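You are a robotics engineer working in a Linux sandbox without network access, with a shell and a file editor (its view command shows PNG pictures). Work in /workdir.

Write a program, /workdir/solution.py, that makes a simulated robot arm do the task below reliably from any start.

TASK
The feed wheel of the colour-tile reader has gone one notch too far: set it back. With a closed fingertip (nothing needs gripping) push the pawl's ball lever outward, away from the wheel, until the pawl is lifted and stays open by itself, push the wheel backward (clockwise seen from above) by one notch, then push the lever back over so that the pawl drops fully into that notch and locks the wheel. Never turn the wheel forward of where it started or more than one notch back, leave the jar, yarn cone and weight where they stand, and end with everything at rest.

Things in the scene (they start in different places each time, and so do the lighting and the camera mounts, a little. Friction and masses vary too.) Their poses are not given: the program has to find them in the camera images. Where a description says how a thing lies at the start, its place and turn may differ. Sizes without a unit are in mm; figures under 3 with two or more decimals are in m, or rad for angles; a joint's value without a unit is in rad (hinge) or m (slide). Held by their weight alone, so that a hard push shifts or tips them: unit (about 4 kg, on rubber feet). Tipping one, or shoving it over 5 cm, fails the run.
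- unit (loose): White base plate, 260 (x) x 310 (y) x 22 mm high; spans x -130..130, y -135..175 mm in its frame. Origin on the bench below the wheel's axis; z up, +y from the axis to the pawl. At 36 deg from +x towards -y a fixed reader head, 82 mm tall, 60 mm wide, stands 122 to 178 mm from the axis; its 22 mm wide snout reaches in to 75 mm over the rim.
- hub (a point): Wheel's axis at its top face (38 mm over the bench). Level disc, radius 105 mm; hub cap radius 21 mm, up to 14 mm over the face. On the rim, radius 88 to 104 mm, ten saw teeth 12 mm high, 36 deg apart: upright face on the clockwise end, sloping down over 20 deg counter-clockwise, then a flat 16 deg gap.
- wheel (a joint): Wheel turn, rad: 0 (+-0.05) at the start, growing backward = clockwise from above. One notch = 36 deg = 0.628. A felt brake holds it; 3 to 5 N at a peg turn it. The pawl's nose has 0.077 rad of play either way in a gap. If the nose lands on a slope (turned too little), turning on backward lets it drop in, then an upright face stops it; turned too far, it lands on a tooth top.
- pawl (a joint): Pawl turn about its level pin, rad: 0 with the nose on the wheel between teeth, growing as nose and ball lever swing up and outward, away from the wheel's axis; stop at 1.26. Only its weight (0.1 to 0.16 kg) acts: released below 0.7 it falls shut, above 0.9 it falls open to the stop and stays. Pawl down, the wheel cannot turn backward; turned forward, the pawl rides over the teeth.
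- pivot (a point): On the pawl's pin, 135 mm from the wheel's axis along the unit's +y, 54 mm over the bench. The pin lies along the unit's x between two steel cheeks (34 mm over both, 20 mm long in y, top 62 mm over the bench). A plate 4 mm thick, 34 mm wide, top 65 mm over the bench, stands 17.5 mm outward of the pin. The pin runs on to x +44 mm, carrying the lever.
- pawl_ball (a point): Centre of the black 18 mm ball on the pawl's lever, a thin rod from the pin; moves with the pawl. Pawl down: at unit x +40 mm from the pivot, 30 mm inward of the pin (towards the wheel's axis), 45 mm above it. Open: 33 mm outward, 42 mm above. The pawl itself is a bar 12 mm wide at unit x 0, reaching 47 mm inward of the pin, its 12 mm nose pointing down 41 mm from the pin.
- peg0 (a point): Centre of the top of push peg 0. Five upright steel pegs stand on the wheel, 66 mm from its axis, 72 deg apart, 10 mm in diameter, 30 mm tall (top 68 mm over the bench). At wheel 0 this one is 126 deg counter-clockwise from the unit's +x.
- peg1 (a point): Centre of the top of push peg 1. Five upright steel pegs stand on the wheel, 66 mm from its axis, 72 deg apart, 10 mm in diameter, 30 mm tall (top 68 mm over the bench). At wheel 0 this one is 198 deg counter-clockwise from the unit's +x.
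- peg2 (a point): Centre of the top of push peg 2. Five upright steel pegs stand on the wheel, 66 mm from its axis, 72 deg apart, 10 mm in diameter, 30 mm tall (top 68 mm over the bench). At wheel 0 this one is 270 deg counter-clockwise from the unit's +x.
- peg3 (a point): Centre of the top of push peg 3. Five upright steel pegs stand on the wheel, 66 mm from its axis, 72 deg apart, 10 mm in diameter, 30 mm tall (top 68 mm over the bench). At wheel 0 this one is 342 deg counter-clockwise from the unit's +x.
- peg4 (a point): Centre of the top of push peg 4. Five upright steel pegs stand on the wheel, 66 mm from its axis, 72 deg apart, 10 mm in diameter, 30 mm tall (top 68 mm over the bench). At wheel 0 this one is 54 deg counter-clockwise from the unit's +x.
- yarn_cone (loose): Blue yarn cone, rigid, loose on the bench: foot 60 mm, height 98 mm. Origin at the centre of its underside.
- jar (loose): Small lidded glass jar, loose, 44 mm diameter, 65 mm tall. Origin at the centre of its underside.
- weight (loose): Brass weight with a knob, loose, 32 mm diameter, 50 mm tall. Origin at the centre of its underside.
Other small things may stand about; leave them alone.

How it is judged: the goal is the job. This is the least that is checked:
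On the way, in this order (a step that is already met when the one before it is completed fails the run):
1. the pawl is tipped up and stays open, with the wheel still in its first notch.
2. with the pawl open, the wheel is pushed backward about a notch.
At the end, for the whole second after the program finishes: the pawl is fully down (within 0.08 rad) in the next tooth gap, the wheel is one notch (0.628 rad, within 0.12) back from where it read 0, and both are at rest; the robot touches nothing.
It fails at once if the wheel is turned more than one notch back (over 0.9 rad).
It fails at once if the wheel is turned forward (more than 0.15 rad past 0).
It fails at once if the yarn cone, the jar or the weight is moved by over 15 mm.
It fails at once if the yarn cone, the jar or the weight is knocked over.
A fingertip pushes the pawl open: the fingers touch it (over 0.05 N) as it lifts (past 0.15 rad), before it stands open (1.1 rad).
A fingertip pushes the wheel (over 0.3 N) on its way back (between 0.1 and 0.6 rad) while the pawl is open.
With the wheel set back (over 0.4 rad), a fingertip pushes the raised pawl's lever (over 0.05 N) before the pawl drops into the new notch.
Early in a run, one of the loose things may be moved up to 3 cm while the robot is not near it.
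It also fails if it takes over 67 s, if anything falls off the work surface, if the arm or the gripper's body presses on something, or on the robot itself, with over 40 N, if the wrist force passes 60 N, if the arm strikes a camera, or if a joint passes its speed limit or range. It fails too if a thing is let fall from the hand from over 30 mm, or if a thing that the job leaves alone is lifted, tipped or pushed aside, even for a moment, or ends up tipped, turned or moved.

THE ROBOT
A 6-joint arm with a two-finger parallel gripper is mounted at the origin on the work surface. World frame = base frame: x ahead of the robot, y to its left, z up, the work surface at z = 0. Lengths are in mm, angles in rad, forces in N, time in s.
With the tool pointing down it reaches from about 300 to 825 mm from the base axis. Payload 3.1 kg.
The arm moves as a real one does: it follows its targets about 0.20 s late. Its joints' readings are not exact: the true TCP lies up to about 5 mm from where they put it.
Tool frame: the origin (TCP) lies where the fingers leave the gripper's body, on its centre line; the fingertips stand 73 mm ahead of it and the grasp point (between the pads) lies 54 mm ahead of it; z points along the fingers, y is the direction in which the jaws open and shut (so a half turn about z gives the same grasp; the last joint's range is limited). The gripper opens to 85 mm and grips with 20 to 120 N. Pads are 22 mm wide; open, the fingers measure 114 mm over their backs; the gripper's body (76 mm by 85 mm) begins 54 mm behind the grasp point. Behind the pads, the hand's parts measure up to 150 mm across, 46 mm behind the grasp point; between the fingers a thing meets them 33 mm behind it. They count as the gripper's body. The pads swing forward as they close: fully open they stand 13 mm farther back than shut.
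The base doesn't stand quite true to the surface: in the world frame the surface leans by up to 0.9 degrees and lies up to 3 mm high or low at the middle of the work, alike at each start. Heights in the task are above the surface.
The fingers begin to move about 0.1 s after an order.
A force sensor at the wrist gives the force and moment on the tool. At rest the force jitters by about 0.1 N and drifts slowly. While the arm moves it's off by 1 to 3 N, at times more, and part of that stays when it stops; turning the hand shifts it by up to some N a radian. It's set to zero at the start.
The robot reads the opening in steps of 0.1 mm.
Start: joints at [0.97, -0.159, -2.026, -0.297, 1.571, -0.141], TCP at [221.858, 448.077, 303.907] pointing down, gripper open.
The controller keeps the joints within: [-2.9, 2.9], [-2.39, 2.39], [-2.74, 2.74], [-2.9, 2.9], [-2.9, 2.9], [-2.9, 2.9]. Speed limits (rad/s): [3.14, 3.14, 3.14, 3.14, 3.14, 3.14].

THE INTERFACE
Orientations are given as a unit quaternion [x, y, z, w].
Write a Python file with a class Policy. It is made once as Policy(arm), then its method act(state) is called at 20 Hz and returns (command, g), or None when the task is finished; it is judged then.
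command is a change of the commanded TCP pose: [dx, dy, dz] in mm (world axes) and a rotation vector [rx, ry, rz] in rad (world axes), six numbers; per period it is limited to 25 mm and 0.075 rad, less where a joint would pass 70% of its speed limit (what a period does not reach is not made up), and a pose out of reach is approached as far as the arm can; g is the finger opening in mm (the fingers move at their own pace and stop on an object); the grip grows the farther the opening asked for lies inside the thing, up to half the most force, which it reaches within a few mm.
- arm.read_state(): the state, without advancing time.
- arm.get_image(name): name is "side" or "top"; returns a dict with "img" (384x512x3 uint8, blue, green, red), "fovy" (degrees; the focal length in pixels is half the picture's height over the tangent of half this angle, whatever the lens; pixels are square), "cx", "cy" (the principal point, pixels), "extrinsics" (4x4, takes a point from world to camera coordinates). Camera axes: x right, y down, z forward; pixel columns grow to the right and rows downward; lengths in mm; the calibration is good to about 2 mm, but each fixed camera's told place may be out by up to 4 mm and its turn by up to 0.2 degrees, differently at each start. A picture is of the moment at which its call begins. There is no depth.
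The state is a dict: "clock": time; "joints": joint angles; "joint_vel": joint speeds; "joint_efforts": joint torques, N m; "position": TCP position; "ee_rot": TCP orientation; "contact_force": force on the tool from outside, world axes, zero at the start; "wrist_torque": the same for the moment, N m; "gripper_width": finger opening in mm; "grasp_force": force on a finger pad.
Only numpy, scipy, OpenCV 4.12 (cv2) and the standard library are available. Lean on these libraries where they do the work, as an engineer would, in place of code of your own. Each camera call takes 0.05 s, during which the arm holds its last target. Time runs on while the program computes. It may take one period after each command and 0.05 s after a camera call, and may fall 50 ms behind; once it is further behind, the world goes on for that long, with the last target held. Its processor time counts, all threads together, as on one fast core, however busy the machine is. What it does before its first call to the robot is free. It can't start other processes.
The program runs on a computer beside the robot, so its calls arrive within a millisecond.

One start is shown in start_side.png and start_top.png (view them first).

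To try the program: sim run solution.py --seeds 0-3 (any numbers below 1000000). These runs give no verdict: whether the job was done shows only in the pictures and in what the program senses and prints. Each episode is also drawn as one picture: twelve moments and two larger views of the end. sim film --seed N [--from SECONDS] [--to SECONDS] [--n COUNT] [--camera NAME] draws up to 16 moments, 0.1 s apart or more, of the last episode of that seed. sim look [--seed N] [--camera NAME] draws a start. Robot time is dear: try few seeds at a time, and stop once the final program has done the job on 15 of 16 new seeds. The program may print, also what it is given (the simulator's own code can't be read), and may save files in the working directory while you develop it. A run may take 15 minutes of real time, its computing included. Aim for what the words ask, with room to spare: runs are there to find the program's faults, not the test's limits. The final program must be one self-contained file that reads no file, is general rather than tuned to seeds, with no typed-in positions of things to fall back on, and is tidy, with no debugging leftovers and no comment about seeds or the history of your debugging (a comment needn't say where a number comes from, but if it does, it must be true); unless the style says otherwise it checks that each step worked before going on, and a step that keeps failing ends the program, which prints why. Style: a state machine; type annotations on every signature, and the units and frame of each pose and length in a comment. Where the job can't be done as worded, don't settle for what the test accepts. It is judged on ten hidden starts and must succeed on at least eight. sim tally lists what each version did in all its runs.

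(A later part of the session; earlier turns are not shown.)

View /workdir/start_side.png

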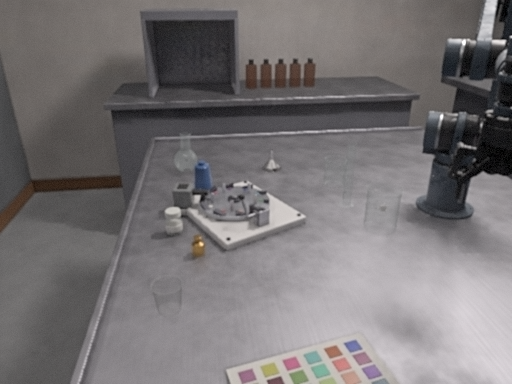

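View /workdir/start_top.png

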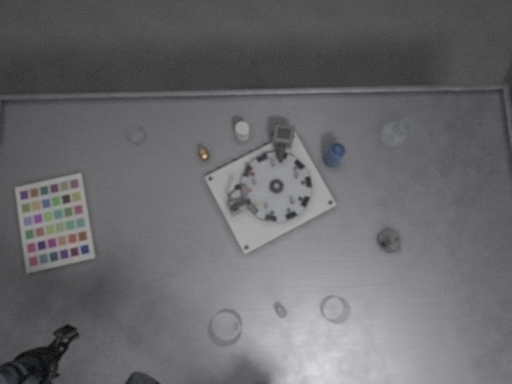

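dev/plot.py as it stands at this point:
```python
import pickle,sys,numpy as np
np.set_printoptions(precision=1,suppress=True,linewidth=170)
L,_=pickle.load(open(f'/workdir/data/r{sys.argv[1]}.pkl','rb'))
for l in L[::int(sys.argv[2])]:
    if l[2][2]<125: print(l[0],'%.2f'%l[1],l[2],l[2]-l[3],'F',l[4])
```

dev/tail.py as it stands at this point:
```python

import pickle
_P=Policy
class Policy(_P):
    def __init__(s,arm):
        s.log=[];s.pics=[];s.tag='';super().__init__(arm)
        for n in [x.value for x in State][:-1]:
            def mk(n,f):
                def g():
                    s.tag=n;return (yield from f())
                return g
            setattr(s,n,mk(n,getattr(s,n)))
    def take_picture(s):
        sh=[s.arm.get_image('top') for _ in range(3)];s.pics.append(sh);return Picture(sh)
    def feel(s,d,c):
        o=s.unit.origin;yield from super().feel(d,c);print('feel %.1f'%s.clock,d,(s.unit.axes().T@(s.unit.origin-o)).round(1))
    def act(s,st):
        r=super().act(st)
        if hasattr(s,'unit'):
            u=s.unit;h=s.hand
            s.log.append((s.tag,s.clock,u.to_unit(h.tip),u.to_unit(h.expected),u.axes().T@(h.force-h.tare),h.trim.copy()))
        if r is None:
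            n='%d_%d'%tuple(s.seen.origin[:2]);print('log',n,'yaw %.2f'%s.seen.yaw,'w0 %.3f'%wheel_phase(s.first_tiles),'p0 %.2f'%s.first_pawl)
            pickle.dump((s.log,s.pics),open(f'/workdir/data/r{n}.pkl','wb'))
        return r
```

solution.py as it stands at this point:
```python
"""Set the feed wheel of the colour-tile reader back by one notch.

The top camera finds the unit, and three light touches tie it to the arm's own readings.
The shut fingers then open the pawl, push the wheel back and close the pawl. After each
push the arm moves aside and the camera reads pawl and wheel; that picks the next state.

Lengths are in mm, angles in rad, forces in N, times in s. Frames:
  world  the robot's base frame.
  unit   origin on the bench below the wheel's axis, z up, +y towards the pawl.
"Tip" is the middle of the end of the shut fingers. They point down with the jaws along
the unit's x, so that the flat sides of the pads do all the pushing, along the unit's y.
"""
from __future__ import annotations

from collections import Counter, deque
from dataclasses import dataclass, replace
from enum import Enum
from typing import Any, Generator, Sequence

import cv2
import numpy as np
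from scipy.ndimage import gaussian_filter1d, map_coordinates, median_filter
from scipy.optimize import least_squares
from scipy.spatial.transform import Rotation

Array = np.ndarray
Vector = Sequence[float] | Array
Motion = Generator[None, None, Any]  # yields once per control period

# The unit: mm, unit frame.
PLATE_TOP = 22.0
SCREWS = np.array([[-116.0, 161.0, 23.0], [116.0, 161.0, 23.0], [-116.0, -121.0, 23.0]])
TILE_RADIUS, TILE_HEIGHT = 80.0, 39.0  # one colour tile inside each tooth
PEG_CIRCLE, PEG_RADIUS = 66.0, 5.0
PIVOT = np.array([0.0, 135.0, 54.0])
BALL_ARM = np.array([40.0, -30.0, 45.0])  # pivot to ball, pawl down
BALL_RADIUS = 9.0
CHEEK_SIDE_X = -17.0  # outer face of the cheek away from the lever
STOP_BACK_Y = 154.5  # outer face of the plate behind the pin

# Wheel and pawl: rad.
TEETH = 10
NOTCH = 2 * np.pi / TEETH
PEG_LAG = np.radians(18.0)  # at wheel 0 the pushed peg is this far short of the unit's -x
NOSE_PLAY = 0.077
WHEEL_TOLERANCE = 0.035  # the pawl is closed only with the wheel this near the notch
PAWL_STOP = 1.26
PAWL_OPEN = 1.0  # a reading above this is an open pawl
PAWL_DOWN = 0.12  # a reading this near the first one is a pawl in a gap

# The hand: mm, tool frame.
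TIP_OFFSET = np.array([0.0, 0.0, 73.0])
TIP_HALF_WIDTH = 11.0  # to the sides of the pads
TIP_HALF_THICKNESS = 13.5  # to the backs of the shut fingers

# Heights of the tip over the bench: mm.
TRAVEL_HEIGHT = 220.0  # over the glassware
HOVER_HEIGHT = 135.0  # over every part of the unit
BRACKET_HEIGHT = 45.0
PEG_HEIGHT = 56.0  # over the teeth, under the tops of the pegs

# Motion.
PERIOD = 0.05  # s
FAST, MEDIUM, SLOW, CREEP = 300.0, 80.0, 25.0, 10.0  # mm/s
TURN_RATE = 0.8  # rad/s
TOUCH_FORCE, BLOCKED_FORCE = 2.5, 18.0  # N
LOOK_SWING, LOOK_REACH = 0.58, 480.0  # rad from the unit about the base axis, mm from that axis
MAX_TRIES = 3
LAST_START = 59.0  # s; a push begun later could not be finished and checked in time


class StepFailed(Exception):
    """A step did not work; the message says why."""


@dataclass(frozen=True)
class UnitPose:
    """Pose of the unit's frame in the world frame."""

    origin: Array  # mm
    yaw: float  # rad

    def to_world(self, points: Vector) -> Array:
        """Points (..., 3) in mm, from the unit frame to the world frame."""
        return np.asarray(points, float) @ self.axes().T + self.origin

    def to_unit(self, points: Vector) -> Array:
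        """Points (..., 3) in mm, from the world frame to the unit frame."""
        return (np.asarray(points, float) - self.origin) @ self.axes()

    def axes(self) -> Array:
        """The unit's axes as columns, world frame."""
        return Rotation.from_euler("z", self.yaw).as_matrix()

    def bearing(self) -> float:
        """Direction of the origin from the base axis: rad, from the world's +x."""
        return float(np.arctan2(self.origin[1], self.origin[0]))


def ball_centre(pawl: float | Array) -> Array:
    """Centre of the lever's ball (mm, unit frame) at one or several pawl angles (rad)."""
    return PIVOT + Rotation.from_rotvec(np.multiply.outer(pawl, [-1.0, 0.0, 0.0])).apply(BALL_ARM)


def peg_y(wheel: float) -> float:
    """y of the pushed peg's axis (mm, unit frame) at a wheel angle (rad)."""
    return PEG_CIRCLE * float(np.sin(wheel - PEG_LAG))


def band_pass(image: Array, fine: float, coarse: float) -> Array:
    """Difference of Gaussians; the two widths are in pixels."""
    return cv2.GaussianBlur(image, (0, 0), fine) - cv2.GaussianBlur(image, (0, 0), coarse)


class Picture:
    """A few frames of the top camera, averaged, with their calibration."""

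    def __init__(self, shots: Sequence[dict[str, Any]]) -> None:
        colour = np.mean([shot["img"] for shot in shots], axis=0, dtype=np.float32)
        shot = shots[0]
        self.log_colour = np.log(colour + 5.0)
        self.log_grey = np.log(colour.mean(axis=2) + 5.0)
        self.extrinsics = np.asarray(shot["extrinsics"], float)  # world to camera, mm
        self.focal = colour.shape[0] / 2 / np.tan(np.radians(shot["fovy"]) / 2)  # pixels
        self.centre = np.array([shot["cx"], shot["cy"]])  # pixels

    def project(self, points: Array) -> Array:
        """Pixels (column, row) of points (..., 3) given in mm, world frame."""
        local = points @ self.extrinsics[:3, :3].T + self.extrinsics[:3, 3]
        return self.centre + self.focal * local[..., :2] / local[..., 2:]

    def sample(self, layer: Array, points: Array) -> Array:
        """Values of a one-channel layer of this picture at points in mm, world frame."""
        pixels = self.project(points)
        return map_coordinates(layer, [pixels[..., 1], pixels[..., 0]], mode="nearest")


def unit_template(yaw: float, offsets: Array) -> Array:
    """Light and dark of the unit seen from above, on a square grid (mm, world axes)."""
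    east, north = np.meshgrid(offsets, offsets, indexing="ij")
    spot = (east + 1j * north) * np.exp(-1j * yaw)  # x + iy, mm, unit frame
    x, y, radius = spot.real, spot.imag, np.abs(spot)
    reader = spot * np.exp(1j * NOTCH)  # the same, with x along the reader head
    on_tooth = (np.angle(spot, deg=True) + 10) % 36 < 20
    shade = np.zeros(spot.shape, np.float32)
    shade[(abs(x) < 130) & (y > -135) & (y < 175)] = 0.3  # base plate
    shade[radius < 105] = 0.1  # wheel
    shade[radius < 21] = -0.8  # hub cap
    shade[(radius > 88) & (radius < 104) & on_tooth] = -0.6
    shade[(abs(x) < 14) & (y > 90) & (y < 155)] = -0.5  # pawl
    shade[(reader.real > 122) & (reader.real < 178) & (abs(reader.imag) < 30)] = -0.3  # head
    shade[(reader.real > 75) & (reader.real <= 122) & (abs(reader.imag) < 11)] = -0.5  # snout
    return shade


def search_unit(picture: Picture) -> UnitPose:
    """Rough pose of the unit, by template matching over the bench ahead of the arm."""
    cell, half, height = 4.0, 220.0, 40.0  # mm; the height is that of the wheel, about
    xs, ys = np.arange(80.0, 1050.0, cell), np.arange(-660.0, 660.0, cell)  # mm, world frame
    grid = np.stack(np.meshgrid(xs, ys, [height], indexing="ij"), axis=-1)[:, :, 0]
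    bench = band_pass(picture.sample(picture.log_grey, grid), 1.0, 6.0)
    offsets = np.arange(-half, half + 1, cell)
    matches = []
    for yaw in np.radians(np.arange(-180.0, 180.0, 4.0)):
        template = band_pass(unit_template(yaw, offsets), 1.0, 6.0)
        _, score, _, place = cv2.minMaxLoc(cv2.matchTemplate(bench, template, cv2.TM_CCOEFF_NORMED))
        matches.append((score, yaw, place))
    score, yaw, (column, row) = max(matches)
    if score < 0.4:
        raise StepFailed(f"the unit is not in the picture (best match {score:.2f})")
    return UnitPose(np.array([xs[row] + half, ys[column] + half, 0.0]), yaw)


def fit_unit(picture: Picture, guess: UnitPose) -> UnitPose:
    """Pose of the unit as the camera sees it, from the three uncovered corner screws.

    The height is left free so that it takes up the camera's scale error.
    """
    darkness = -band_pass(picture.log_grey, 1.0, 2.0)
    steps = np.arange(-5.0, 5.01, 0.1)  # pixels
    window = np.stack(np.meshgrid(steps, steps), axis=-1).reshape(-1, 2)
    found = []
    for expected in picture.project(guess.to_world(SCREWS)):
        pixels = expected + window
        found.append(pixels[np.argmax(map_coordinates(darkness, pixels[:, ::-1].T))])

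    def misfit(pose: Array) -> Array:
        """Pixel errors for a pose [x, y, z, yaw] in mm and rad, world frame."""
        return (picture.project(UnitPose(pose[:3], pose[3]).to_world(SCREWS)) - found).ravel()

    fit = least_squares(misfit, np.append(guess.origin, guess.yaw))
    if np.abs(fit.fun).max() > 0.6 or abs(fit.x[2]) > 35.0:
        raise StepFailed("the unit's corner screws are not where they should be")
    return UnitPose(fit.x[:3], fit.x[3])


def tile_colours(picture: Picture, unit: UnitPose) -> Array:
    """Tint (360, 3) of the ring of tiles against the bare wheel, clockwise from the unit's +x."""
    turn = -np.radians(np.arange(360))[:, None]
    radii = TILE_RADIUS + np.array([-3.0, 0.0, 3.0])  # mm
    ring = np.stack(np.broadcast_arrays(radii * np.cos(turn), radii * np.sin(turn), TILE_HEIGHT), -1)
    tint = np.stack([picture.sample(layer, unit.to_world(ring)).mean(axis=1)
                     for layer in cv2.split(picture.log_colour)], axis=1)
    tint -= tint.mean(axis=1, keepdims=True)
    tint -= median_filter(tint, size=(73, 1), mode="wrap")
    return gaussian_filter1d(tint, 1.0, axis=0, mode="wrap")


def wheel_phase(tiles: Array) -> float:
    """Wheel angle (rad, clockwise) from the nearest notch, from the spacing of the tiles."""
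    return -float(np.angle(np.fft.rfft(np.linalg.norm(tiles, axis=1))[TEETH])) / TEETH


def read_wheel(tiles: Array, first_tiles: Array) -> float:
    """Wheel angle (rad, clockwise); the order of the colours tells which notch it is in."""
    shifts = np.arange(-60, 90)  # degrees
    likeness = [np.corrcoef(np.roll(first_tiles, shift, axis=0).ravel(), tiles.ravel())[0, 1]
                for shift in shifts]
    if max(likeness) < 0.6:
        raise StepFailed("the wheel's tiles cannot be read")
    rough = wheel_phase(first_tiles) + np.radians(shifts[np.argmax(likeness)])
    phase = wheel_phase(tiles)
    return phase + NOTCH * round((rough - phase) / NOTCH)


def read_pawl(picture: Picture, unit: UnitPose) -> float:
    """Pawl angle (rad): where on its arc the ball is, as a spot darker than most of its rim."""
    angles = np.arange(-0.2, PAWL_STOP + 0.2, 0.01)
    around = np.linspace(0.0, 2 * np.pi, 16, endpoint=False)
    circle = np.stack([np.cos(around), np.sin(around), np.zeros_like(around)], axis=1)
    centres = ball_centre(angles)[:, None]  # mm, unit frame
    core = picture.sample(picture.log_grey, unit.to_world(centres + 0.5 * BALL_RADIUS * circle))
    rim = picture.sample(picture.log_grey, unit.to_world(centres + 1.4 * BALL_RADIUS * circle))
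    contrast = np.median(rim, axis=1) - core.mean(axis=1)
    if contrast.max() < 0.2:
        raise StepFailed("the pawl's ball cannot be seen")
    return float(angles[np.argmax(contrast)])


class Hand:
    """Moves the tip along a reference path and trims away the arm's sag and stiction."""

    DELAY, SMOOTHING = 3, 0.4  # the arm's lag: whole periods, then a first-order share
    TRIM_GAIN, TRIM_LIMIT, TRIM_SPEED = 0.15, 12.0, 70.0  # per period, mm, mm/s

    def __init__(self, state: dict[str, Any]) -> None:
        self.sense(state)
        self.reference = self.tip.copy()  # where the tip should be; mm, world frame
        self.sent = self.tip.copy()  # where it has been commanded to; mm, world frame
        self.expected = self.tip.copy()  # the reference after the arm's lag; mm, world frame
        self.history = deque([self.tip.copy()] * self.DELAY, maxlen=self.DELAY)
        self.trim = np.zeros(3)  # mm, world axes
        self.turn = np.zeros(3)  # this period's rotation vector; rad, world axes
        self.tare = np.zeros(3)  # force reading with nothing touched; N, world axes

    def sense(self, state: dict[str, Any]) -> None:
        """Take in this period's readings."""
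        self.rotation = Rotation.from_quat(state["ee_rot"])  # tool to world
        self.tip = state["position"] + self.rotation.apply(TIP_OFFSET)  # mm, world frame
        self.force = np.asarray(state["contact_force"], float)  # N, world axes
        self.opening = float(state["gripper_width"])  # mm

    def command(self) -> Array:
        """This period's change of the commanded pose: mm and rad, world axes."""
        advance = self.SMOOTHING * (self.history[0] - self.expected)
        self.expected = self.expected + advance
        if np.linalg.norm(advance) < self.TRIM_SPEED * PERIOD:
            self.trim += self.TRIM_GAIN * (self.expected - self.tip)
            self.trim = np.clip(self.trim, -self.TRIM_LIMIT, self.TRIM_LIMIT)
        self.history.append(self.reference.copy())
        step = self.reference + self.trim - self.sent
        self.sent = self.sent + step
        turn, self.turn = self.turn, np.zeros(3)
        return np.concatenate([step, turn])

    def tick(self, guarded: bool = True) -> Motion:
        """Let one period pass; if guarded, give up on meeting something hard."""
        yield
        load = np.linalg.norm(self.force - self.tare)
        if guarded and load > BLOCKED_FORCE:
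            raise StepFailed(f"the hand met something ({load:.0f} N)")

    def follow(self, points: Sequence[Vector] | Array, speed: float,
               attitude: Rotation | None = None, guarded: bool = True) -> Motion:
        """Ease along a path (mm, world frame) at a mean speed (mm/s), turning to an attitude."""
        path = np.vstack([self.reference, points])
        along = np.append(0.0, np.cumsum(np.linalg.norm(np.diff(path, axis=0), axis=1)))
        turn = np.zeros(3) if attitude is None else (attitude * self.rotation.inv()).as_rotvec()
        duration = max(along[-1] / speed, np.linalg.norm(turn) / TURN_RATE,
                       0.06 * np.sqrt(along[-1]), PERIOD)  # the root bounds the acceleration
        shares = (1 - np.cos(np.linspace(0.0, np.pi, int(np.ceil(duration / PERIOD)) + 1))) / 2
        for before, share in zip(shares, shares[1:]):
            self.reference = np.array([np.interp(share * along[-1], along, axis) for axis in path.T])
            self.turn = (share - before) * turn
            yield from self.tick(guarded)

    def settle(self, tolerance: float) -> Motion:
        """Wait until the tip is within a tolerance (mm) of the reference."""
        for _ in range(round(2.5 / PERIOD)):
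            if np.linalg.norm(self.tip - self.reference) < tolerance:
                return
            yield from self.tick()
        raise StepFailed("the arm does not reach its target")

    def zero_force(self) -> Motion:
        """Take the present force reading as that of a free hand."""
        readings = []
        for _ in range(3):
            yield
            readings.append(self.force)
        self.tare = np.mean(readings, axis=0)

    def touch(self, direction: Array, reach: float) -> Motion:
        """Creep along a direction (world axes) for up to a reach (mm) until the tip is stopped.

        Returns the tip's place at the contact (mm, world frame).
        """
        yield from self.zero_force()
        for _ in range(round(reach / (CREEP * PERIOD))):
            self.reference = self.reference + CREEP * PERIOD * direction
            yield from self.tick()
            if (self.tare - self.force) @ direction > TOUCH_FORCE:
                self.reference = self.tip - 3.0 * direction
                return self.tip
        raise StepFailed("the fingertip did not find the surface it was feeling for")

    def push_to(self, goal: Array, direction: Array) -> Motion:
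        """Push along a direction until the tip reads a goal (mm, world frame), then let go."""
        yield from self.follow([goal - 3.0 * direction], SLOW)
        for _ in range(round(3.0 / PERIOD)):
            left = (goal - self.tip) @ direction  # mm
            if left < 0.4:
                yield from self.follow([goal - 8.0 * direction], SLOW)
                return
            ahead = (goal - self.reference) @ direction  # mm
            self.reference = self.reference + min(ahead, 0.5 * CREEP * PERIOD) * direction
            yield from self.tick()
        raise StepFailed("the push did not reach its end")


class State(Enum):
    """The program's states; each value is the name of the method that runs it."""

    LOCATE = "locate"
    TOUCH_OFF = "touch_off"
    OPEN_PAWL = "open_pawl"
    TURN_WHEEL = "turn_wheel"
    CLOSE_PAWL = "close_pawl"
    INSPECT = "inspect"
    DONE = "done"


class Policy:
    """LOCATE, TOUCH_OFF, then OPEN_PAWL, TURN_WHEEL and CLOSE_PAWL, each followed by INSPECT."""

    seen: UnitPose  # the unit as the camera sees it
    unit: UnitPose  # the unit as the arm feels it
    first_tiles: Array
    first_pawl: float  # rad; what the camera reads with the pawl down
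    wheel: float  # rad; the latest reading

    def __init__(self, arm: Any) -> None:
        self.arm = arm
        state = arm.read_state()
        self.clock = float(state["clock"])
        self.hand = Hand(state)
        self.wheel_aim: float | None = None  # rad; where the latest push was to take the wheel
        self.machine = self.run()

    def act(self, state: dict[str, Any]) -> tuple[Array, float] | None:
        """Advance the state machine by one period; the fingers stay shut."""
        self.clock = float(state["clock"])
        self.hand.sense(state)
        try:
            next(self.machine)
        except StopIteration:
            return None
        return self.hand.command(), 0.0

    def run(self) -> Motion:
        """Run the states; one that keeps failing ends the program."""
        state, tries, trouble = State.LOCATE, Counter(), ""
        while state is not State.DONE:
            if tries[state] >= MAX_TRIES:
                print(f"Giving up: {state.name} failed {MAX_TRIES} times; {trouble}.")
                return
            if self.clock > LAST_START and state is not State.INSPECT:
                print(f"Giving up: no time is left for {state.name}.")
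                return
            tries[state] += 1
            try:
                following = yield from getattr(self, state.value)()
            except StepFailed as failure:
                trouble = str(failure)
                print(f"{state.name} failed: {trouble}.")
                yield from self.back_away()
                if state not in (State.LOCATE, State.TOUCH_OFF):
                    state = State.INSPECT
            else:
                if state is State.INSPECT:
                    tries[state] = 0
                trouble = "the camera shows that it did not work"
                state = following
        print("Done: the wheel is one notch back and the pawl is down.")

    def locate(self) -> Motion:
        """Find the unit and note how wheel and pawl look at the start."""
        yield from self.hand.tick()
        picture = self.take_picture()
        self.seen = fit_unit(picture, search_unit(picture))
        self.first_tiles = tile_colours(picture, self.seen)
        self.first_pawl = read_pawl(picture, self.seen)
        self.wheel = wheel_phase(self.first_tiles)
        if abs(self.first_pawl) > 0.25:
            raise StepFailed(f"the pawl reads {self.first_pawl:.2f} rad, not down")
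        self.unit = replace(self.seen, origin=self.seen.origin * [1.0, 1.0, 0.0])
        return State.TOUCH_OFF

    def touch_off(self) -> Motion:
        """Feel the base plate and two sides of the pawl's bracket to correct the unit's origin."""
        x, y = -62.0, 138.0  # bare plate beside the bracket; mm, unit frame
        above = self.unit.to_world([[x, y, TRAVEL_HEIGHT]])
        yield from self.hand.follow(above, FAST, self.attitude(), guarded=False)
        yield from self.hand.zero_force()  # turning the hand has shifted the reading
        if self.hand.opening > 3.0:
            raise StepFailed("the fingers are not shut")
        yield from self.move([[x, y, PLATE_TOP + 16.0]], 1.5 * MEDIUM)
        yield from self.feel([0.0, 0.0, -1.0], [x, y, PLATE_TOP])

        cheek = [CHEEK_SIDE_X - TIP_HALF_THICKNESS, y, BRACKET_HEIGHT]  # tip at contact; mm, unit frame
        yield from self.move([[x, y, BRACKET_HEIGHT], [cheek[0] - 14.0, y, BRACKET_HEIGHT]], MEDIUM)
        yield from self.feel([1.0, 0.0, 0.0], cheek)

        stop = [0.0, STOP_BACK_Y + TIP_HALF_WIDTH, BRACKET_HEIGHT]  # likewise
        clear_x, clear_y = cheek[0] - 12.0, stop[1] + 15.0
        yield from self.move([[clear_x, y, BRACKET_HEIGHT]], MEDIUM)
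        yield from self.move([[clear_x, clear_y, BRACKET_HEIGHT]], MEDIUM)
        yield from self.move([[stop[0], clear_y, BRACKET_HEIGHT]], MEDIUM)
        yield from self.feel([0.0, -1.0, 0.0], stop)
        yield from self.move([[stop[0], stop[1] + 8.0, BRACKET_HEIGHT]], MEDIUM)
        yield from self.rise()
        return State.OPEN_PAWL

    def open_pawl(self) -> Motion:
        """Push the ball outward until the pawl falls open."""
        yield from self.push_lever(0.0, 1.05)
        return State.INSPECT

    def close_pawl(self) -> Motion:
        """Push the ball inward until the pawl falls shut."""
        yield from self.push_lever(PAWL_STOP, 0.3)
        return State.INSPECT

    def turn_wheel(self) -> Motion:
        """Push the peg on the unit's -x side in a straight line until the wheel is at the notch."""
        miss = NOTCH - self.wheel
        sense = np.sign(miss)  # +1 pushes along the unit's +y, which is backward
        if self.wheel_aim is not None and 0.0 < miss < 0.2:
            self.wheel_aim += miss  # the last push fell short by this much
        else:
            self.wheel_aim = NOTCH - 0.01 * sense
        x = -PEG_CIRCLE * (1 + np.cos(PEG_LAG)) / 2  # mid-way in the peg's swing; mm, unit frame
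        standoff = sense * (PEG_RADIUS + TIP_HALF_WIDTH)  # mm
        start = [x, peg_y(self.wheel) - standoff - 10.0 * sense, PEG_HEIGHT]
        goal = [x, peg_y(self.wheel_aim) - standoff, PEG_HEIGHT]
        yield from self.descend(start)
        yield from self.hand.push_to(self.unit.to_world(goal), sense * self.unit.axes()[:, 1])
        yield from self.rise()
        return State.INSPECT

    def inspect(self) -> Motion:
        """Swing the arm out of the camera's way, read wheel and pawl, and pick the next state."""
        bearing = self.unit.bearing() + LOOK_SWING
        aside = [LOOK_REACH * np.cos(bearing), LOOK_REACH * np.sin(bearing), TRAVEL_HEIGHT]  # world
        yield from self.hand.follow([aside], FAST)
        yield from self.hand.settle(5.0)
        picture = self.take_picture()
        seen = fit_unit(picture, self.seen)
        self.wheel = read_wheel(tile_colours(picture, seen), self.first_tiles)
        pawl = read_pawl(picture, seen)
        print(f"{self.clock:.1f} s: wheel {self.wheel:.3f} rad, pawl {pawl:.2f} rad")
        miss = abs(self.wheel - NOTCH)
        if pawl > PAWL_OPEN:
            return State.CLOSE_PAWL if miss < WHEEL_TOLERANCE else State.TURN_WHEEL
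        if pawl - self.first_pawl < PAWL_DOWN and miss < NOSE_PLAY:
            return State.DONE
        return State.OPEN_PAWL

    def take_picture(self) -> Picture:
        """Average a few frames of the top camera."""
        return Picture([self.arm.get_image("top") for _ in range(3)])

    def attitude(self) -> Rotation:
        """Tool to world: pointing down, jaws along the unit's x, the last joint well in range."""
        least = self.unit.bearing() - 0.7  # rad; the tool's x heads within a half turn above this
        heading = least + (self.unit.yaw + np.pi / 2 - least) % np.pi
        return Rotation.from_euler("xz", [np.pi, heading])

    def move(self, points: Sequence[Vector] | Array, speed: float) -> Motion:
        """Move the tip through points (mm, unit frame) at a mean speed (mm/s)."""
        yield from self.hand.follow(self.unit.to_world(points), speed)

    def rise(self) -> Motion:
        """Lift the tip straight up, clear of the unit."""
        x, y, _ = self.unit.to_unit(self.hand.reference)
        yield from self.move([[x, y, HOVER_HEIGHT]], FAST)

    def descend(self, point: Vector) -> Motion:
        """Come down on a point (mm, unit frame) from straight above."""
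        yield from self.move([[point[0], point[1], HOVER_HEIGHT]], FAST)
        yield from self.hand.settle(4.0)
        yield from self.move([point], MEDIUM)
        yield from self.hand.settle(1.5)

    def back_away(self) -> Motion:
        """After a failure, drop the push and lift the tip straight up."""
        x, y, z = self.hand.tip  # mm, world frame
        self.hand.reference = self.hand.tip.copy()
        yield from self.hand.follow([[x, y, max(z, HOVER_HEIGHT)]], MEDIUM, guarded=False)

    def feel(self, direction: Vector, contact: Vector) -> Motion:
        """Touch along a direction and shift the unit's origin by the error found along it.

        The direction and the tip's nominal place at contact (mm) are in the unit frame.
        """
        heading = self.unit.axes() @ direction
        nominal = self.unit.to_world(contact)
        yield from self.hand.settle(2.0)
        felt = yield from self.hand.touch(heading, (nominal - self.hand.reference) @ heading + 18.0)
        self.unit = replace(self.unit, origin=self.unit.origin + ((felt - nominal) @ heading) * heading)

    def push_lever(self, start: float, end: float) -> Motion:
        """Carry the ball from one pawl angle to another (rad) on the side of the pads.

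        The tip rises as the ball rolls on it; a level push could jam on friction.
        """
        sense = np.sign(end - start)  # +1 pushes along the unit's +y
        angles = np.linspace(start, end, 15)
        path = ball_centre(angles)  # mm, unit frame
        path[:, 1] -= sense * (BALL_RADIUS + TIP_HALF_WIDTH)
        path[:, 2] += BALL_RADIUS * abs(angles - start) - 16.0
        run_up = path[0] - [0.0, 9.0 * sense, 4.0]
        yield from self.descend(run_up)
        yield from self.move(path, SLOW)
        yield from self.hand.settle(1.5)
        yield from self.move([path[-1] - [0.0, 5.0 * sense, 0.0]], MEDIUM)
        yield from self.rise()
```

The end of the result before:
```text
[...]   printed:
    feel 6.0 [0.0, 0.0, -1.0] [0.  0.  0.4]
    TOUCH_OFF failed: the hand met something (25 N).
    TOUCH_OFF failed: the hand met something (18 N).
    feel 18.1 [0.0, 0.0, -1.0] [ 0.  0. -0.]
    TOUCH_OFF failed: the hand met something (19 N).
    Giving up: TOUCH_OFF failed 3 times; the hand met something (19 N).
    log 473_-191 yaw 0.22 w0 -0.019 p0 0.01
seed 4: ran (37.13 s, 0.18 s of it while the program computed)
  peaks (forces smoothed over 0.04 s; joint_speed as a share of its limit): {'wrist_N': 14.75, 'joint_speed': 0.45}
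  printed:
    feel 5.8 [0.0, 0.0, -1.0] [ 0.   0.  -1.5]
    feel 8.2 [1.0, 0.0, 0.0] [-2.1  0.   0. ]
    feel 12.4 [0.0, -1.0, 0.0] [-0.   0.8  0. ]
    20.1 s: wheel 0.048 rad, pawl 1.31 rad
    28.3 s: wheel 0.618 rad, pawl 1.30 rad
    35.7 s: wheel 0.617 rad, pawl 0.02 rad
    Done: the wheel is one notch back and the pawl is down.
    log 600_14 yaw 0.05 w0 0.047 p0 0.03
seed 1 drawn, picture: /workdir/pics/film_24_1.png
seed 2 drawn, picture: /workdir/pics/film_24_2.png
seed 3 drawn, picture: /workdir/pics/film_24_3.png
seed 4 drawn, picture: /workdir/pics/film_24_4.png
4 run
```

```bash
cd /workdir; python3 dev/plot.py 492_121 1 | awk '$2>5 && $2<9'; echo;python3 dev/plot.py 473_-191 1 | awk '$2>5.8 && $2<14' | awk 'NR%2'
```

```text
touch_off 5.04 [-62.  137.9  22.7] [ 0.  -0.1 -0. ] F [-0.2 -0.   0.3]
touch_off 5.09 [-62.  137.9  22.2] [ 0.  -0.1 -0. ] F [-0.2 -0.   0.3]
touch_off 5.14 [-62.  137.9  21.7] [ 0.  -0.1 -0. ] F [-0.  -0.2  0.4]
touch_off 5.19 [-62.  137.9  21.2] [ 0.  -0.1 -0. ] F [-0.1 -0.1  0.5]
touch_off 5.24 [-62.  137.9  20.7] [ 0.  -0.1 -0. ] F [0.  0.2 0.1]
touch_off 5.29 [-62.  137.9  20.3] [ 0.  -0.1  0. ] F [-0.8 -0.1  1.8]
touch_off 5.34 [-61.8 137.9  22. ] [ 0.2 -0.1  0.4] F [-7.8 -0.7 10.6]
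touch_off 5.39 [-61.7 138.   21.9] [ 0.3 -0.   0.8] F [-14.6  -1.7  19.1]
touch_off 5.44 [-61.6 137.9  21.9] [ 0.4 -0.1  1.3] F [-14.3  -1.9  18.9]
touch_off 5.49 [-61.7 138.   21.9] [ 0.3 -0.  -0.8] F [-14.1  -1.9  18.5]
touch_off 5.54 [-61.7 138.   21.9] [ 0.2 -0.  -0.6] F [-14.   -1.9  18.4]
touch_off 5.59 [-61.7 138.   21.9] [ 0.  -0.  -0.9] F [-11.   -1.6  14.4]
touch_off 5.64 [-61.9 137.9  22.1] [-0.2 -0.  -1.5] F [-0.7 -0.6  2.8]
touch_off 5.69 [-62.8 137.8  22.4] [-1.1 -0.1 -2.7] F [-0.4 -0.4 -0.6]
touch_off 5.74 [-63.4 137.9  23.8] [-1.7 -0.1 -3.3] F [-0.1  0.2 -0.4]
touch_off 5.79 [-63.8 137.9  26.2] [-2.2 -0.1 -3.5] F [-0.   0.1 -0.4]
touch_off 5.84 [-64.5 137.8  29.2] [-2.8 -0.1 -3.7] F [ 0.2 -0.3 -0.2]
touch_off 5.89 [-65.  137.9  32.7] [-3.4 -0.  -3.9] F [-0.5  0.3 -0.9]
touch_off 5.94 [-64.8 137.8  37.1] [-3.1 -0.1 -3.7] F [-0.3 -0.2 -0.5]
touch_off 5.99 [-64.4 137.9  42.1] [-2.7 -0.1 -3.3] F [-0.8 -0.3 -0.1]
touch_off 6.04 [-64.1 137.9  47.4] [-2.4 -0.1 -3.1] F [-0.1 -0.4  0.2]
touch_off 6.09 [-63.8 137.9  52.8] [-2.2 -0.1 -3.1] F [ 0.1  0.  -0. ]
touch_off 6.14 [-63.7 137.9  58.5] [-2.  -0.  -3.1] F [0.3 0.3 0.1]
touch_off 6.19 [-63.6 137.9  64.3] [-1.9 -0.1 -3.2] F [ 0.2  0.5 -0.1]
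touch_off 6.24 [-63.5 137.9  70.2] [-1.8 -0.1 -3.2] F [-0.1  0.5  0.4]
touch_off 6.29 [-63.4 137.9  76.2] [-1.7 -0.1 -3.3] F [ 0.2 -0.4 -0.1]
touch_off 6.34 [-63.3 137.9  82.3] [-1.7 -0.1 -3.4] F [-0.6  0.  -0.5]
touch_off 6.39 [-63.2 137.9  88.2] [-1.6 -0.  -3.4] F [-0.1  0.4 -0.1]
touch_off 6.44 [-63.2 137.9  94.1] [-1.5 -0.1 -3.4] F [ 0.3 -0.1  0. ]
touch_off 6.49 [-63.1 137.9  99.8] [-1.5 -0.  -3.4] F [-0.1 -0.4 -0.3]
touch_off 6.54 [-63.1 137.9 105.2] [-1.5 -0.  -3.4] F [-0.   0.3  0.1]
touch_off 6.59 [-63.1 137.9 110.2] [-1.4 -0.  -3.3] F [-0.3 -0.1 -0. ]
touch_off 6.64 [-63.1 137.9 115. ] [-1.4 -0.  -3.2] F [-0.4 -0.2  0.2]
touch_off 6.69 [-63.1 137.9 119.2] [-1.4 -0.  -3.1] F [-0.7 -0.5  0.7]
touch_off 6.74 [-63.1 137.9 123. ] [-1.4 -0.  -3. ] F [-0.4 -0.6  0.5]
touch_off 8.54 [-60.1 138.2 124.5] [1.9 0.2 4.8] F [ 0.1  0.6 -1.5]
touch_off 8.59 [-60.  138.2 115.6] [2.  0.2 4.8] F [ 0.   0.6 -1.4]
touch_off 8.64 [-60.  138.2 106.7] [2.  0.2 4.7] F [-0.2  0.2 -1. ]
touch_off 8.69 [-60.  138.2  98.2] [2.  0.2 4.6] F [-0.1 -0.1 -1.7]
touch_off 8.74 [-60.  138.2  90. ] [2.  0.2 4.5] F [-0.  -0.4 -1.6]
touch_off 8.79 [-60.  138.2  82.2] [2.  0.2 4.4] F [ 0.4 -0.3 -1.4]
touch_off 8.84 [-60.1 138.2  74.9] [1.9 0.2 4.2] F [ 0.1 -0.7 -1. ]
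touch_off 8.89 [-60.1 138.2  68.2] [1.9 0.2 4. ] F [-0.4 -0.4 -1.7]
touch_off 8.94 [-60.2 138.2  62.1] [1.8 0.2 3.8] F [-0.4  0.3 -1.7]
touch_off 8.99 [-60.3 138.2  56.7] [1.7 0.2 3.6] F [-0.1 -0.2 -1.4]

touch_off 5.85 [-62.  138.1  23.7] [-0.   0.1 -0. ] F [-0.2  0.1  0. ]
touch_off 5.95 [-62.  138.1  22.7] [-0.   0.1 -0. ] F [-0.1  0.1  0.1]
touch_off 6.05 [-61.8 138.   21.8] [ 0.2 -0.   0.5] F [-13.3   6.8  19.8]
touch_off 6.15 [-61.8 138.   21.9] [ 0.2 -0.  -0.9] F [-10.7   5.1  13. ]
touch_off 6.25 [-61.9 138.   22. ] [-0.   0.  -0.8] F [-6.   2.1  8.2]
touch_off 6.35 [-62.9 138.7  22.7] [-1.1  0.7 -2.3] F [-0.2  0.9 -0.9]
touch_off 6.45 [-64.  139.4  26.3] [-2.2  1.4 -3.2] F [-0.2 -0.4 -0.4]
touch_off 6.55 [-64.7 139.9  32.5] [-2.9  1.9 -3.8] F [-0.5  0.3 -0.7]
touch_off 6.65 [-64.  139.4  41.6] [-2.2  1.4 -3.4] F [ 0.1  0.7 -0.6]
touch_off 6.75 [-63.5 139.   51.9] [-1.7  1.1 -3.3] F [0.4 0.4 0.1]
touch_off 6.85 [-63.2 138.9  63.1] [-1.4  0.9 -3.4] F [-0.3  0.2 -0.6]
touch_off 6.95 [-63.  138.7  74.8] [-1.2  0.8 -3.6] F [-0.2  0.4 -0.5]
touch_off 7.05 [-62.9 138.6  86.5] [-1.1  0.7 -3.7] F [ 0.2  0.  -0.1]
touch_off 7.15 [-62.8 138.6  97.8] [-1.   0.6 -3.7] F [ 0.5  0.  -0.9]
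touch_off 7.25 [-62.7 138.5 108. ] [-0.9  0.6 -3.7] F [-0.   0.1 -0.1]
touch_off 7.35 [-62.7 138.5 116.8] [-0.9  0.6 -3.5] F [-0.4  0.1  0.1]
touch_off 7.45 [-62.7 138.5 123.8] [-0.9  0.6 -3.2] F [-0.3  0.3 -0.1]
touch_off 9.30 [-59.9 137.4 115.7] [ 2.1 -0.6  4.9] F [-0.  -0.6  0.1]
touch_off 9.40 [-59.8 137.4  98.3] [ 2.2 -0.6  4.7] F [ 0.  -0.  -0.2]
touch_off 9.50 [-59.8 137.4  82.3] [ 2.2 -0.6  4.5] F [ 0.6 -0.9  0.1]
touch_off 9.60 [-60.  137.4  68.3] [ 2.  -0.6  4.1] F [ 0.2 -0.2 -0.3]
touch_off 9.70 [-60.1 137.5  56.8] [ 1.9 -0.5  3.7] F [ 0.2 -0.3 -0.7]
touch_off 9.80 [-60.3 137.7  48.5] [ 1.7 -0.3  3.3] F [ 0.1  0.2 -0.6]
touch_off 9.90 [-60.4 137.8  43.4] [ 1.6 -0.2  2.7] F [ 0.4 -0.3 -0.4]
touch_off 10.00 [-60.9 138.1  40.5] [1.1 0.1 1.5] F [ 0.3 -0.1 -0.8]
touch_off 10.10 [-61.6 138.5  38.6] [0.4 0.5 0.2] F [ 0.5  0.1 -0.7]
touch_off 10.20 [-62.1 138.9  37.4] [-0.1  0.9 -0.8] F [-0.1 -0.1  0.1]
touch_off 10.30 [-62.4 139.1  36.8] [-0.4  1.1 -1.3] F [-0.1 -0.2  0.2]
touch_off 10.40 [-62.6 139.   36.2] [-0.6  1.  -1.3] F [-0.1 -0.1 -0.1]
touch_off 10.50 [-62.5 139.   35.5] [-0.5  1.  -1.2] F [-0.3  0.1  0.3]
touch_off 10.60 [-62.6 138.8  34.7] [-0.6  0.8 -1. ] F [-0.1 -0.1  0.1]
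touch_off 10.70 [-62.7 138.3  34. ] [-0.7  0.3 -0.8] F [ 0.1 -0.1  0. ]
touch_off 10.80 [-62.8 137.9  33.1] [-0.8 -0.1 -0.6] F [-0.1  0.1  0.1]
touch_off 10.90 [-62.8 137.7  32.3] [-0.8 -0.3 -0.5] F [-0.1 -0.1  0. ]
touch_off 11.00 [-62.8 137.6  31.4] [-0.8 -0.4 -0.4] F [ 0.2 -0.   0. ]
touch_off 11.10 [-62.7 137.6  30.5] [-0.7 -0.4 -0.3] F [0.  0.  0.1]
touch_off 11.20 [-62.6 137.5  29.6] [-0.6 -0.5 -0.2] F [0.1 0.2 0.1]
touch_off 11.30 [-62.5 137.4  28.7] [-0.5 -0.6 -0.1] F [-0.2 -0.1 -0.2]
touch_off 11.40 [-62.4 137.3  27.8] [-0.4 -0.7  0. ] F [-0.   0.1 -0.1]
touch_off 11.50 [-62.2 137.2  26.9] [-0.2 -0.8  0.1] F [-0.1  0.1 -0.1]
touch_off 11.60 [-62.  137.2  26. ] [ 0.  -0.8  0.3] F [-0.1 -0.2 -0. ]
touch_off 11.70 [-61.6 137.6  25.2] [ 0.4 -0.4  0.4] F [-0.1  0.   0.1]
touch_off 11.80 [-61.1 137.9  24.3] [ 0.9 -0.1  0.6] F [-0.2  0.1 -0.1]
touch_off 11.90 [-60.8 138.   23.5] [ 1.2 -0.   0.8] F [ 0.1 -0.   0.1]
touch_off 12.00 [-60.4 137.9  22.8] [ 1.6 -0.1  1. ] F [ 0.1  0.1 -0. ]
touch_off 12.10 [-60.1 137.7  22.1] [ 1.9 -0.3  1.3] F [-0.6  0.2  0.8]
touch_off 12.20 [-59.7 137.6  21.8] [ 2.3 -0.4  2. ] F [-17.7   8.8  25.7]
touch_off 12.30 [-59.7 137.6  21.8] [ 1.5 -0.3  1.3] F [-19.3   9.2  27.1]
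touch_off 12.40 [-60.1 137.7  22.1] [ 0.2  0.  -0.8] F [ 0.6 -0.5  1.2]
touch_off 12.50 [-61.4 138.5  23.9] [-1.4  0.9 -2.9] F [ 0.3 -0.4 -0.1]
touch_off 12.60 [-62.6 139.3  28.6] [-2.7  1.7 -4. ] F [ 0.1 -0.2 -0.1]
touch_off 12.70 [-63.1 139.7  35.8] [-3.2  2.1 -4.6] F [ 0.3  0.7 -0.6]
touch_off 12.80 [-62.5 139.3  45.8] [-2.6  1.7 -4.2] F [-0.  -0.3 -0.1]
touch_off 12.90 [-62.1 139.1  56.6] [-2.3  1.5 -4.2] F [ 0.7  0.1 -0.4]
touch_off 13.00 [-61.9 138.9  68.1] [-2.1  1.3 -4.3] F [ 0.1  0.2 -0.2]
touch_off 13.10 [-61.8 138.8  79.9] [-2.   1.2 -4.5] F [-0.1 -0.2 -0.2]
touch_off 13.20 [-61.7 138.8  91.5] [-1.9  1.2 -4.5] F [-0.2  0.2 -0.2]
touch_off 13.30 [-61.7 138.8 102.3] [-1.8  1.2 -4.5] F [-0.8 -0.5 -0.1]
touch_off 13.40 [-61.7 138.7 111.9] [-1.8  1.1 -4.3] F [-0.4 -0.2  0.4]
touch_off 13.50 [-61.7 138.8 119.9] [-1.8  1.2 -4.1] F [ 0.5  0.5 -0.1]
```

```bash
cd /workdir; python3 - <<'E'
s=open('solution.py').read()
def r(a,b):
    global s
    assert s.count(a)==1,a
    s=s.replace(a,b)
r("300.0, 80.0, 25.0, 10.0","300.0, 80.0, 25.0, 4.5")
r("TURN_RATE = 0.8","TURN_RATE = 0.6")
r("2.5, 18.0  # N","2.0, 22.0  # N")
r("PAWL_DOWN = 0.12","PAWL_DOWN = 0.08")
r("LAST_START = 59.0","LAST_START = 58.0")
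r("0.15, 12.0, 70.0","0.12, 12.0, 45.0")
r("min(ahead, 0.5 * CREEP * PERIOD)","min(ahead, CREEP * PERIOD)")
r('''            yield from self.tick()
            if (self.tare - self.force) @ direction > TOUCH_FORCE:
                self.reference = self.tip - 3.0 * direction
                return self.tip
''','''            yield from self.tick()
            if (self.tare - self.force) @ direction > TOUCH_FORCE:
                contact = self.tip
                self.reference = contact - 4.0 * direction
                for _ in range(self.DELAY + 2):  # the force peaks before the arm backs off
                    yield
                return contact
''')
r("PLATE_TOP + 16.0]], 1.5 * MEDIUM","PLATE_TOP + 13.0]], 1.5 * MEDIUM")
r("yield from self.move([[x, y, BRACKET_HEIGHT], [cheek[0] - 14.0, y, BRACKET_HEIGHT]], MEDIUM)",
  "yield from self.move([[x, y, BRACKET_HEIGHT]], MEDIUM)\n        yield from self.move([[cheek[0] - 17.0, y, BRACKET_HEIGHT]], SLOW)")
r("stop[1] + 15.0","stop[1] + 14.0")
r("@ heading + 18.0","@ heading + 15.0")
r('''        if self.wheel_aim is not None and 0.0 < miss < 0.2:
            self.wheel_aim += miss  # the last push fell short by this much
        else:
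            self.wheel_aim = NOTCH - 0.01 * sense
''','''        aim = NOTCH - 0.01 * sense  # rad; stop short rather than beyond
        if self.last_aim is not None and abs(miss) < 0.2:
            aim += self.last_aim - self.wheel  # allow for what the last push was out by
        self.last_aim = None
''')
r("peg_y(self.wheel_aim)","peg_y(aim)")
r('''self.unit.axes()[:, 1])
''','''self.unit.axes()[:, 1])
        self.last_aim = aim
''')
r("self.wheel_aim: float | None = None  # rad; where the latest push was to take the wheel","self.last_aim: float | None = None  # rad; wheel angle that the last whole push aimed at")
open('solution.py','w').write(s)
E
cat > dev/peaks.py <<'E'
import pickle,sys,numpy as np
for n in sys.argv[1:]:
    L,_=pickle.load(open(f'/workdir/data/r{n}.pkl','rb'));o={}
    for l in L:
        if l[2][2]<125:o[l[0]]=max(o.get(l[0],0),np.linalg.norm(l[4]))
    print(n,{k:round(float(v),1) for k,v in o.items()})
E
cat solution.py dev/tail.py > dev/logged.py; sim run dev/logged.py --seeds 1,3,5,6 | grep -v drawn
```

```text
seed 1: ran (42.77 s, 0.07 s of it while the program computed)
  peaks (forces smoothed over 0.04 s; joint_speed as a share of its limit): {'wrist_N': 9.0, 'joint_speed': 0.48}
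  printed:
    feel 7.6 [0.0, 0.0, -1.0] [ 0.   0.  -1.8]
    feel 12.2 [1.0, 0.0, 0.0] [-3.7 -0.   0. ]
    feel 19.7 [0.0, -1.0, 0.0] [ 0.  -7.8  0. ]
    26.7 s: wheel -0.035 rad, pawl 1.31 rad
    34.3 s: wheel 0.598 rad, pawl 1.30 rad
    41.3 s: wheel 0.598 rad, pawl 0.01 rad
    Done: the wheel is one notch back and the pawl is down.
    log 492_121 yaw 0.36 w0 -0.034 p0 0.01
seed 3: ran (39.62 s, 0.07 s of it while the program computed)
  peaks (forces smoothed over 0.04 s; joint_speed as a share of its limit): {'wrist_N': 11.12, 'joint_speed': 0.57}
  printed:
    feel 7.7 [0.0, 0.0, -1.0] [0.  0.  0.4]
    feel 12.5 [1.0, 0.0, 0.0] [-2.6 -0.   0. ]
    feel 17.0 [0.0, -1.0, 0.0] [-0.   5.5  0. ]
    24.0 s: wheel -0.020 rad, pawl 1.30 rad
    31.8 s: wheel 0.607 rad, pawl 1.30 rad
    38.2 s: wheel 0.608 rad, pawl 0.01 rad
    Done: the wheel is one notch back and the pawl is down.
    log 473_-191 yaw 0.22 w0 -0.019 p0 0.01
seed 5: ran (41.46 s, 0.16 s of it while the program computed)
  peaks (forces smoothed over 0.04 s; joint_speed as a share of its limit): {'wrist_N': 10.83, 'joint_speed': 0.46}
  printed:
    feel 7.6 [0.0, 0.0, -1.0] [ 0.  0. -1.]
    feel 12.3 [1.0, 0.0, 0.0] [-3.2 -0.   0. ]
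    feel 18.5 [0.0, -1.0, 0.0] [ 0.  -0.2  0. ]
    25.4 s: wheel -0.009 rad, pawl 1.33 rad
    33.0 s: wheel 0.603 rad, pawl 1.32 rad
    40.0 s: wheel 0.602 rad, pawl 0.04 rad
    Done: the wheel is one notch back and the pawl is down.
    log 495_-18 yaw -0.03 w0 -0.011 p0 0.05
seed 6: ran (41.6 s, 0.1 s of it while the program computed)
  peaks (forces smoothed over 0.04 s; joint_speed as a share of its limit): {'wrist_N': 9.09, 'joint_speed': 0.32}
  printed:
    feel 7.8 [0.0, 0.0, -1.0] [ 0.   0.  -1.5]
    feel 12.7 [1.0, 0.0, 0.0] [-2.5  0.   0. ]
    feel 18.1 [0.0, -1.0, 0.0] [0.  0.7 0. ]
    25.2 s: wheel -0.045 rad, pawl 1.32 rad
    32.6 s: wheel 0.609 rad, pawl 1.31 rad
    40.1 s: wheel 0.609 rad, pawl 0.03 rad
    Done: the wheel is one notch back and the pawl is down.
    log 543_-6 yaw -0.36 w0 -0.046 p0 0.02
4 run
```

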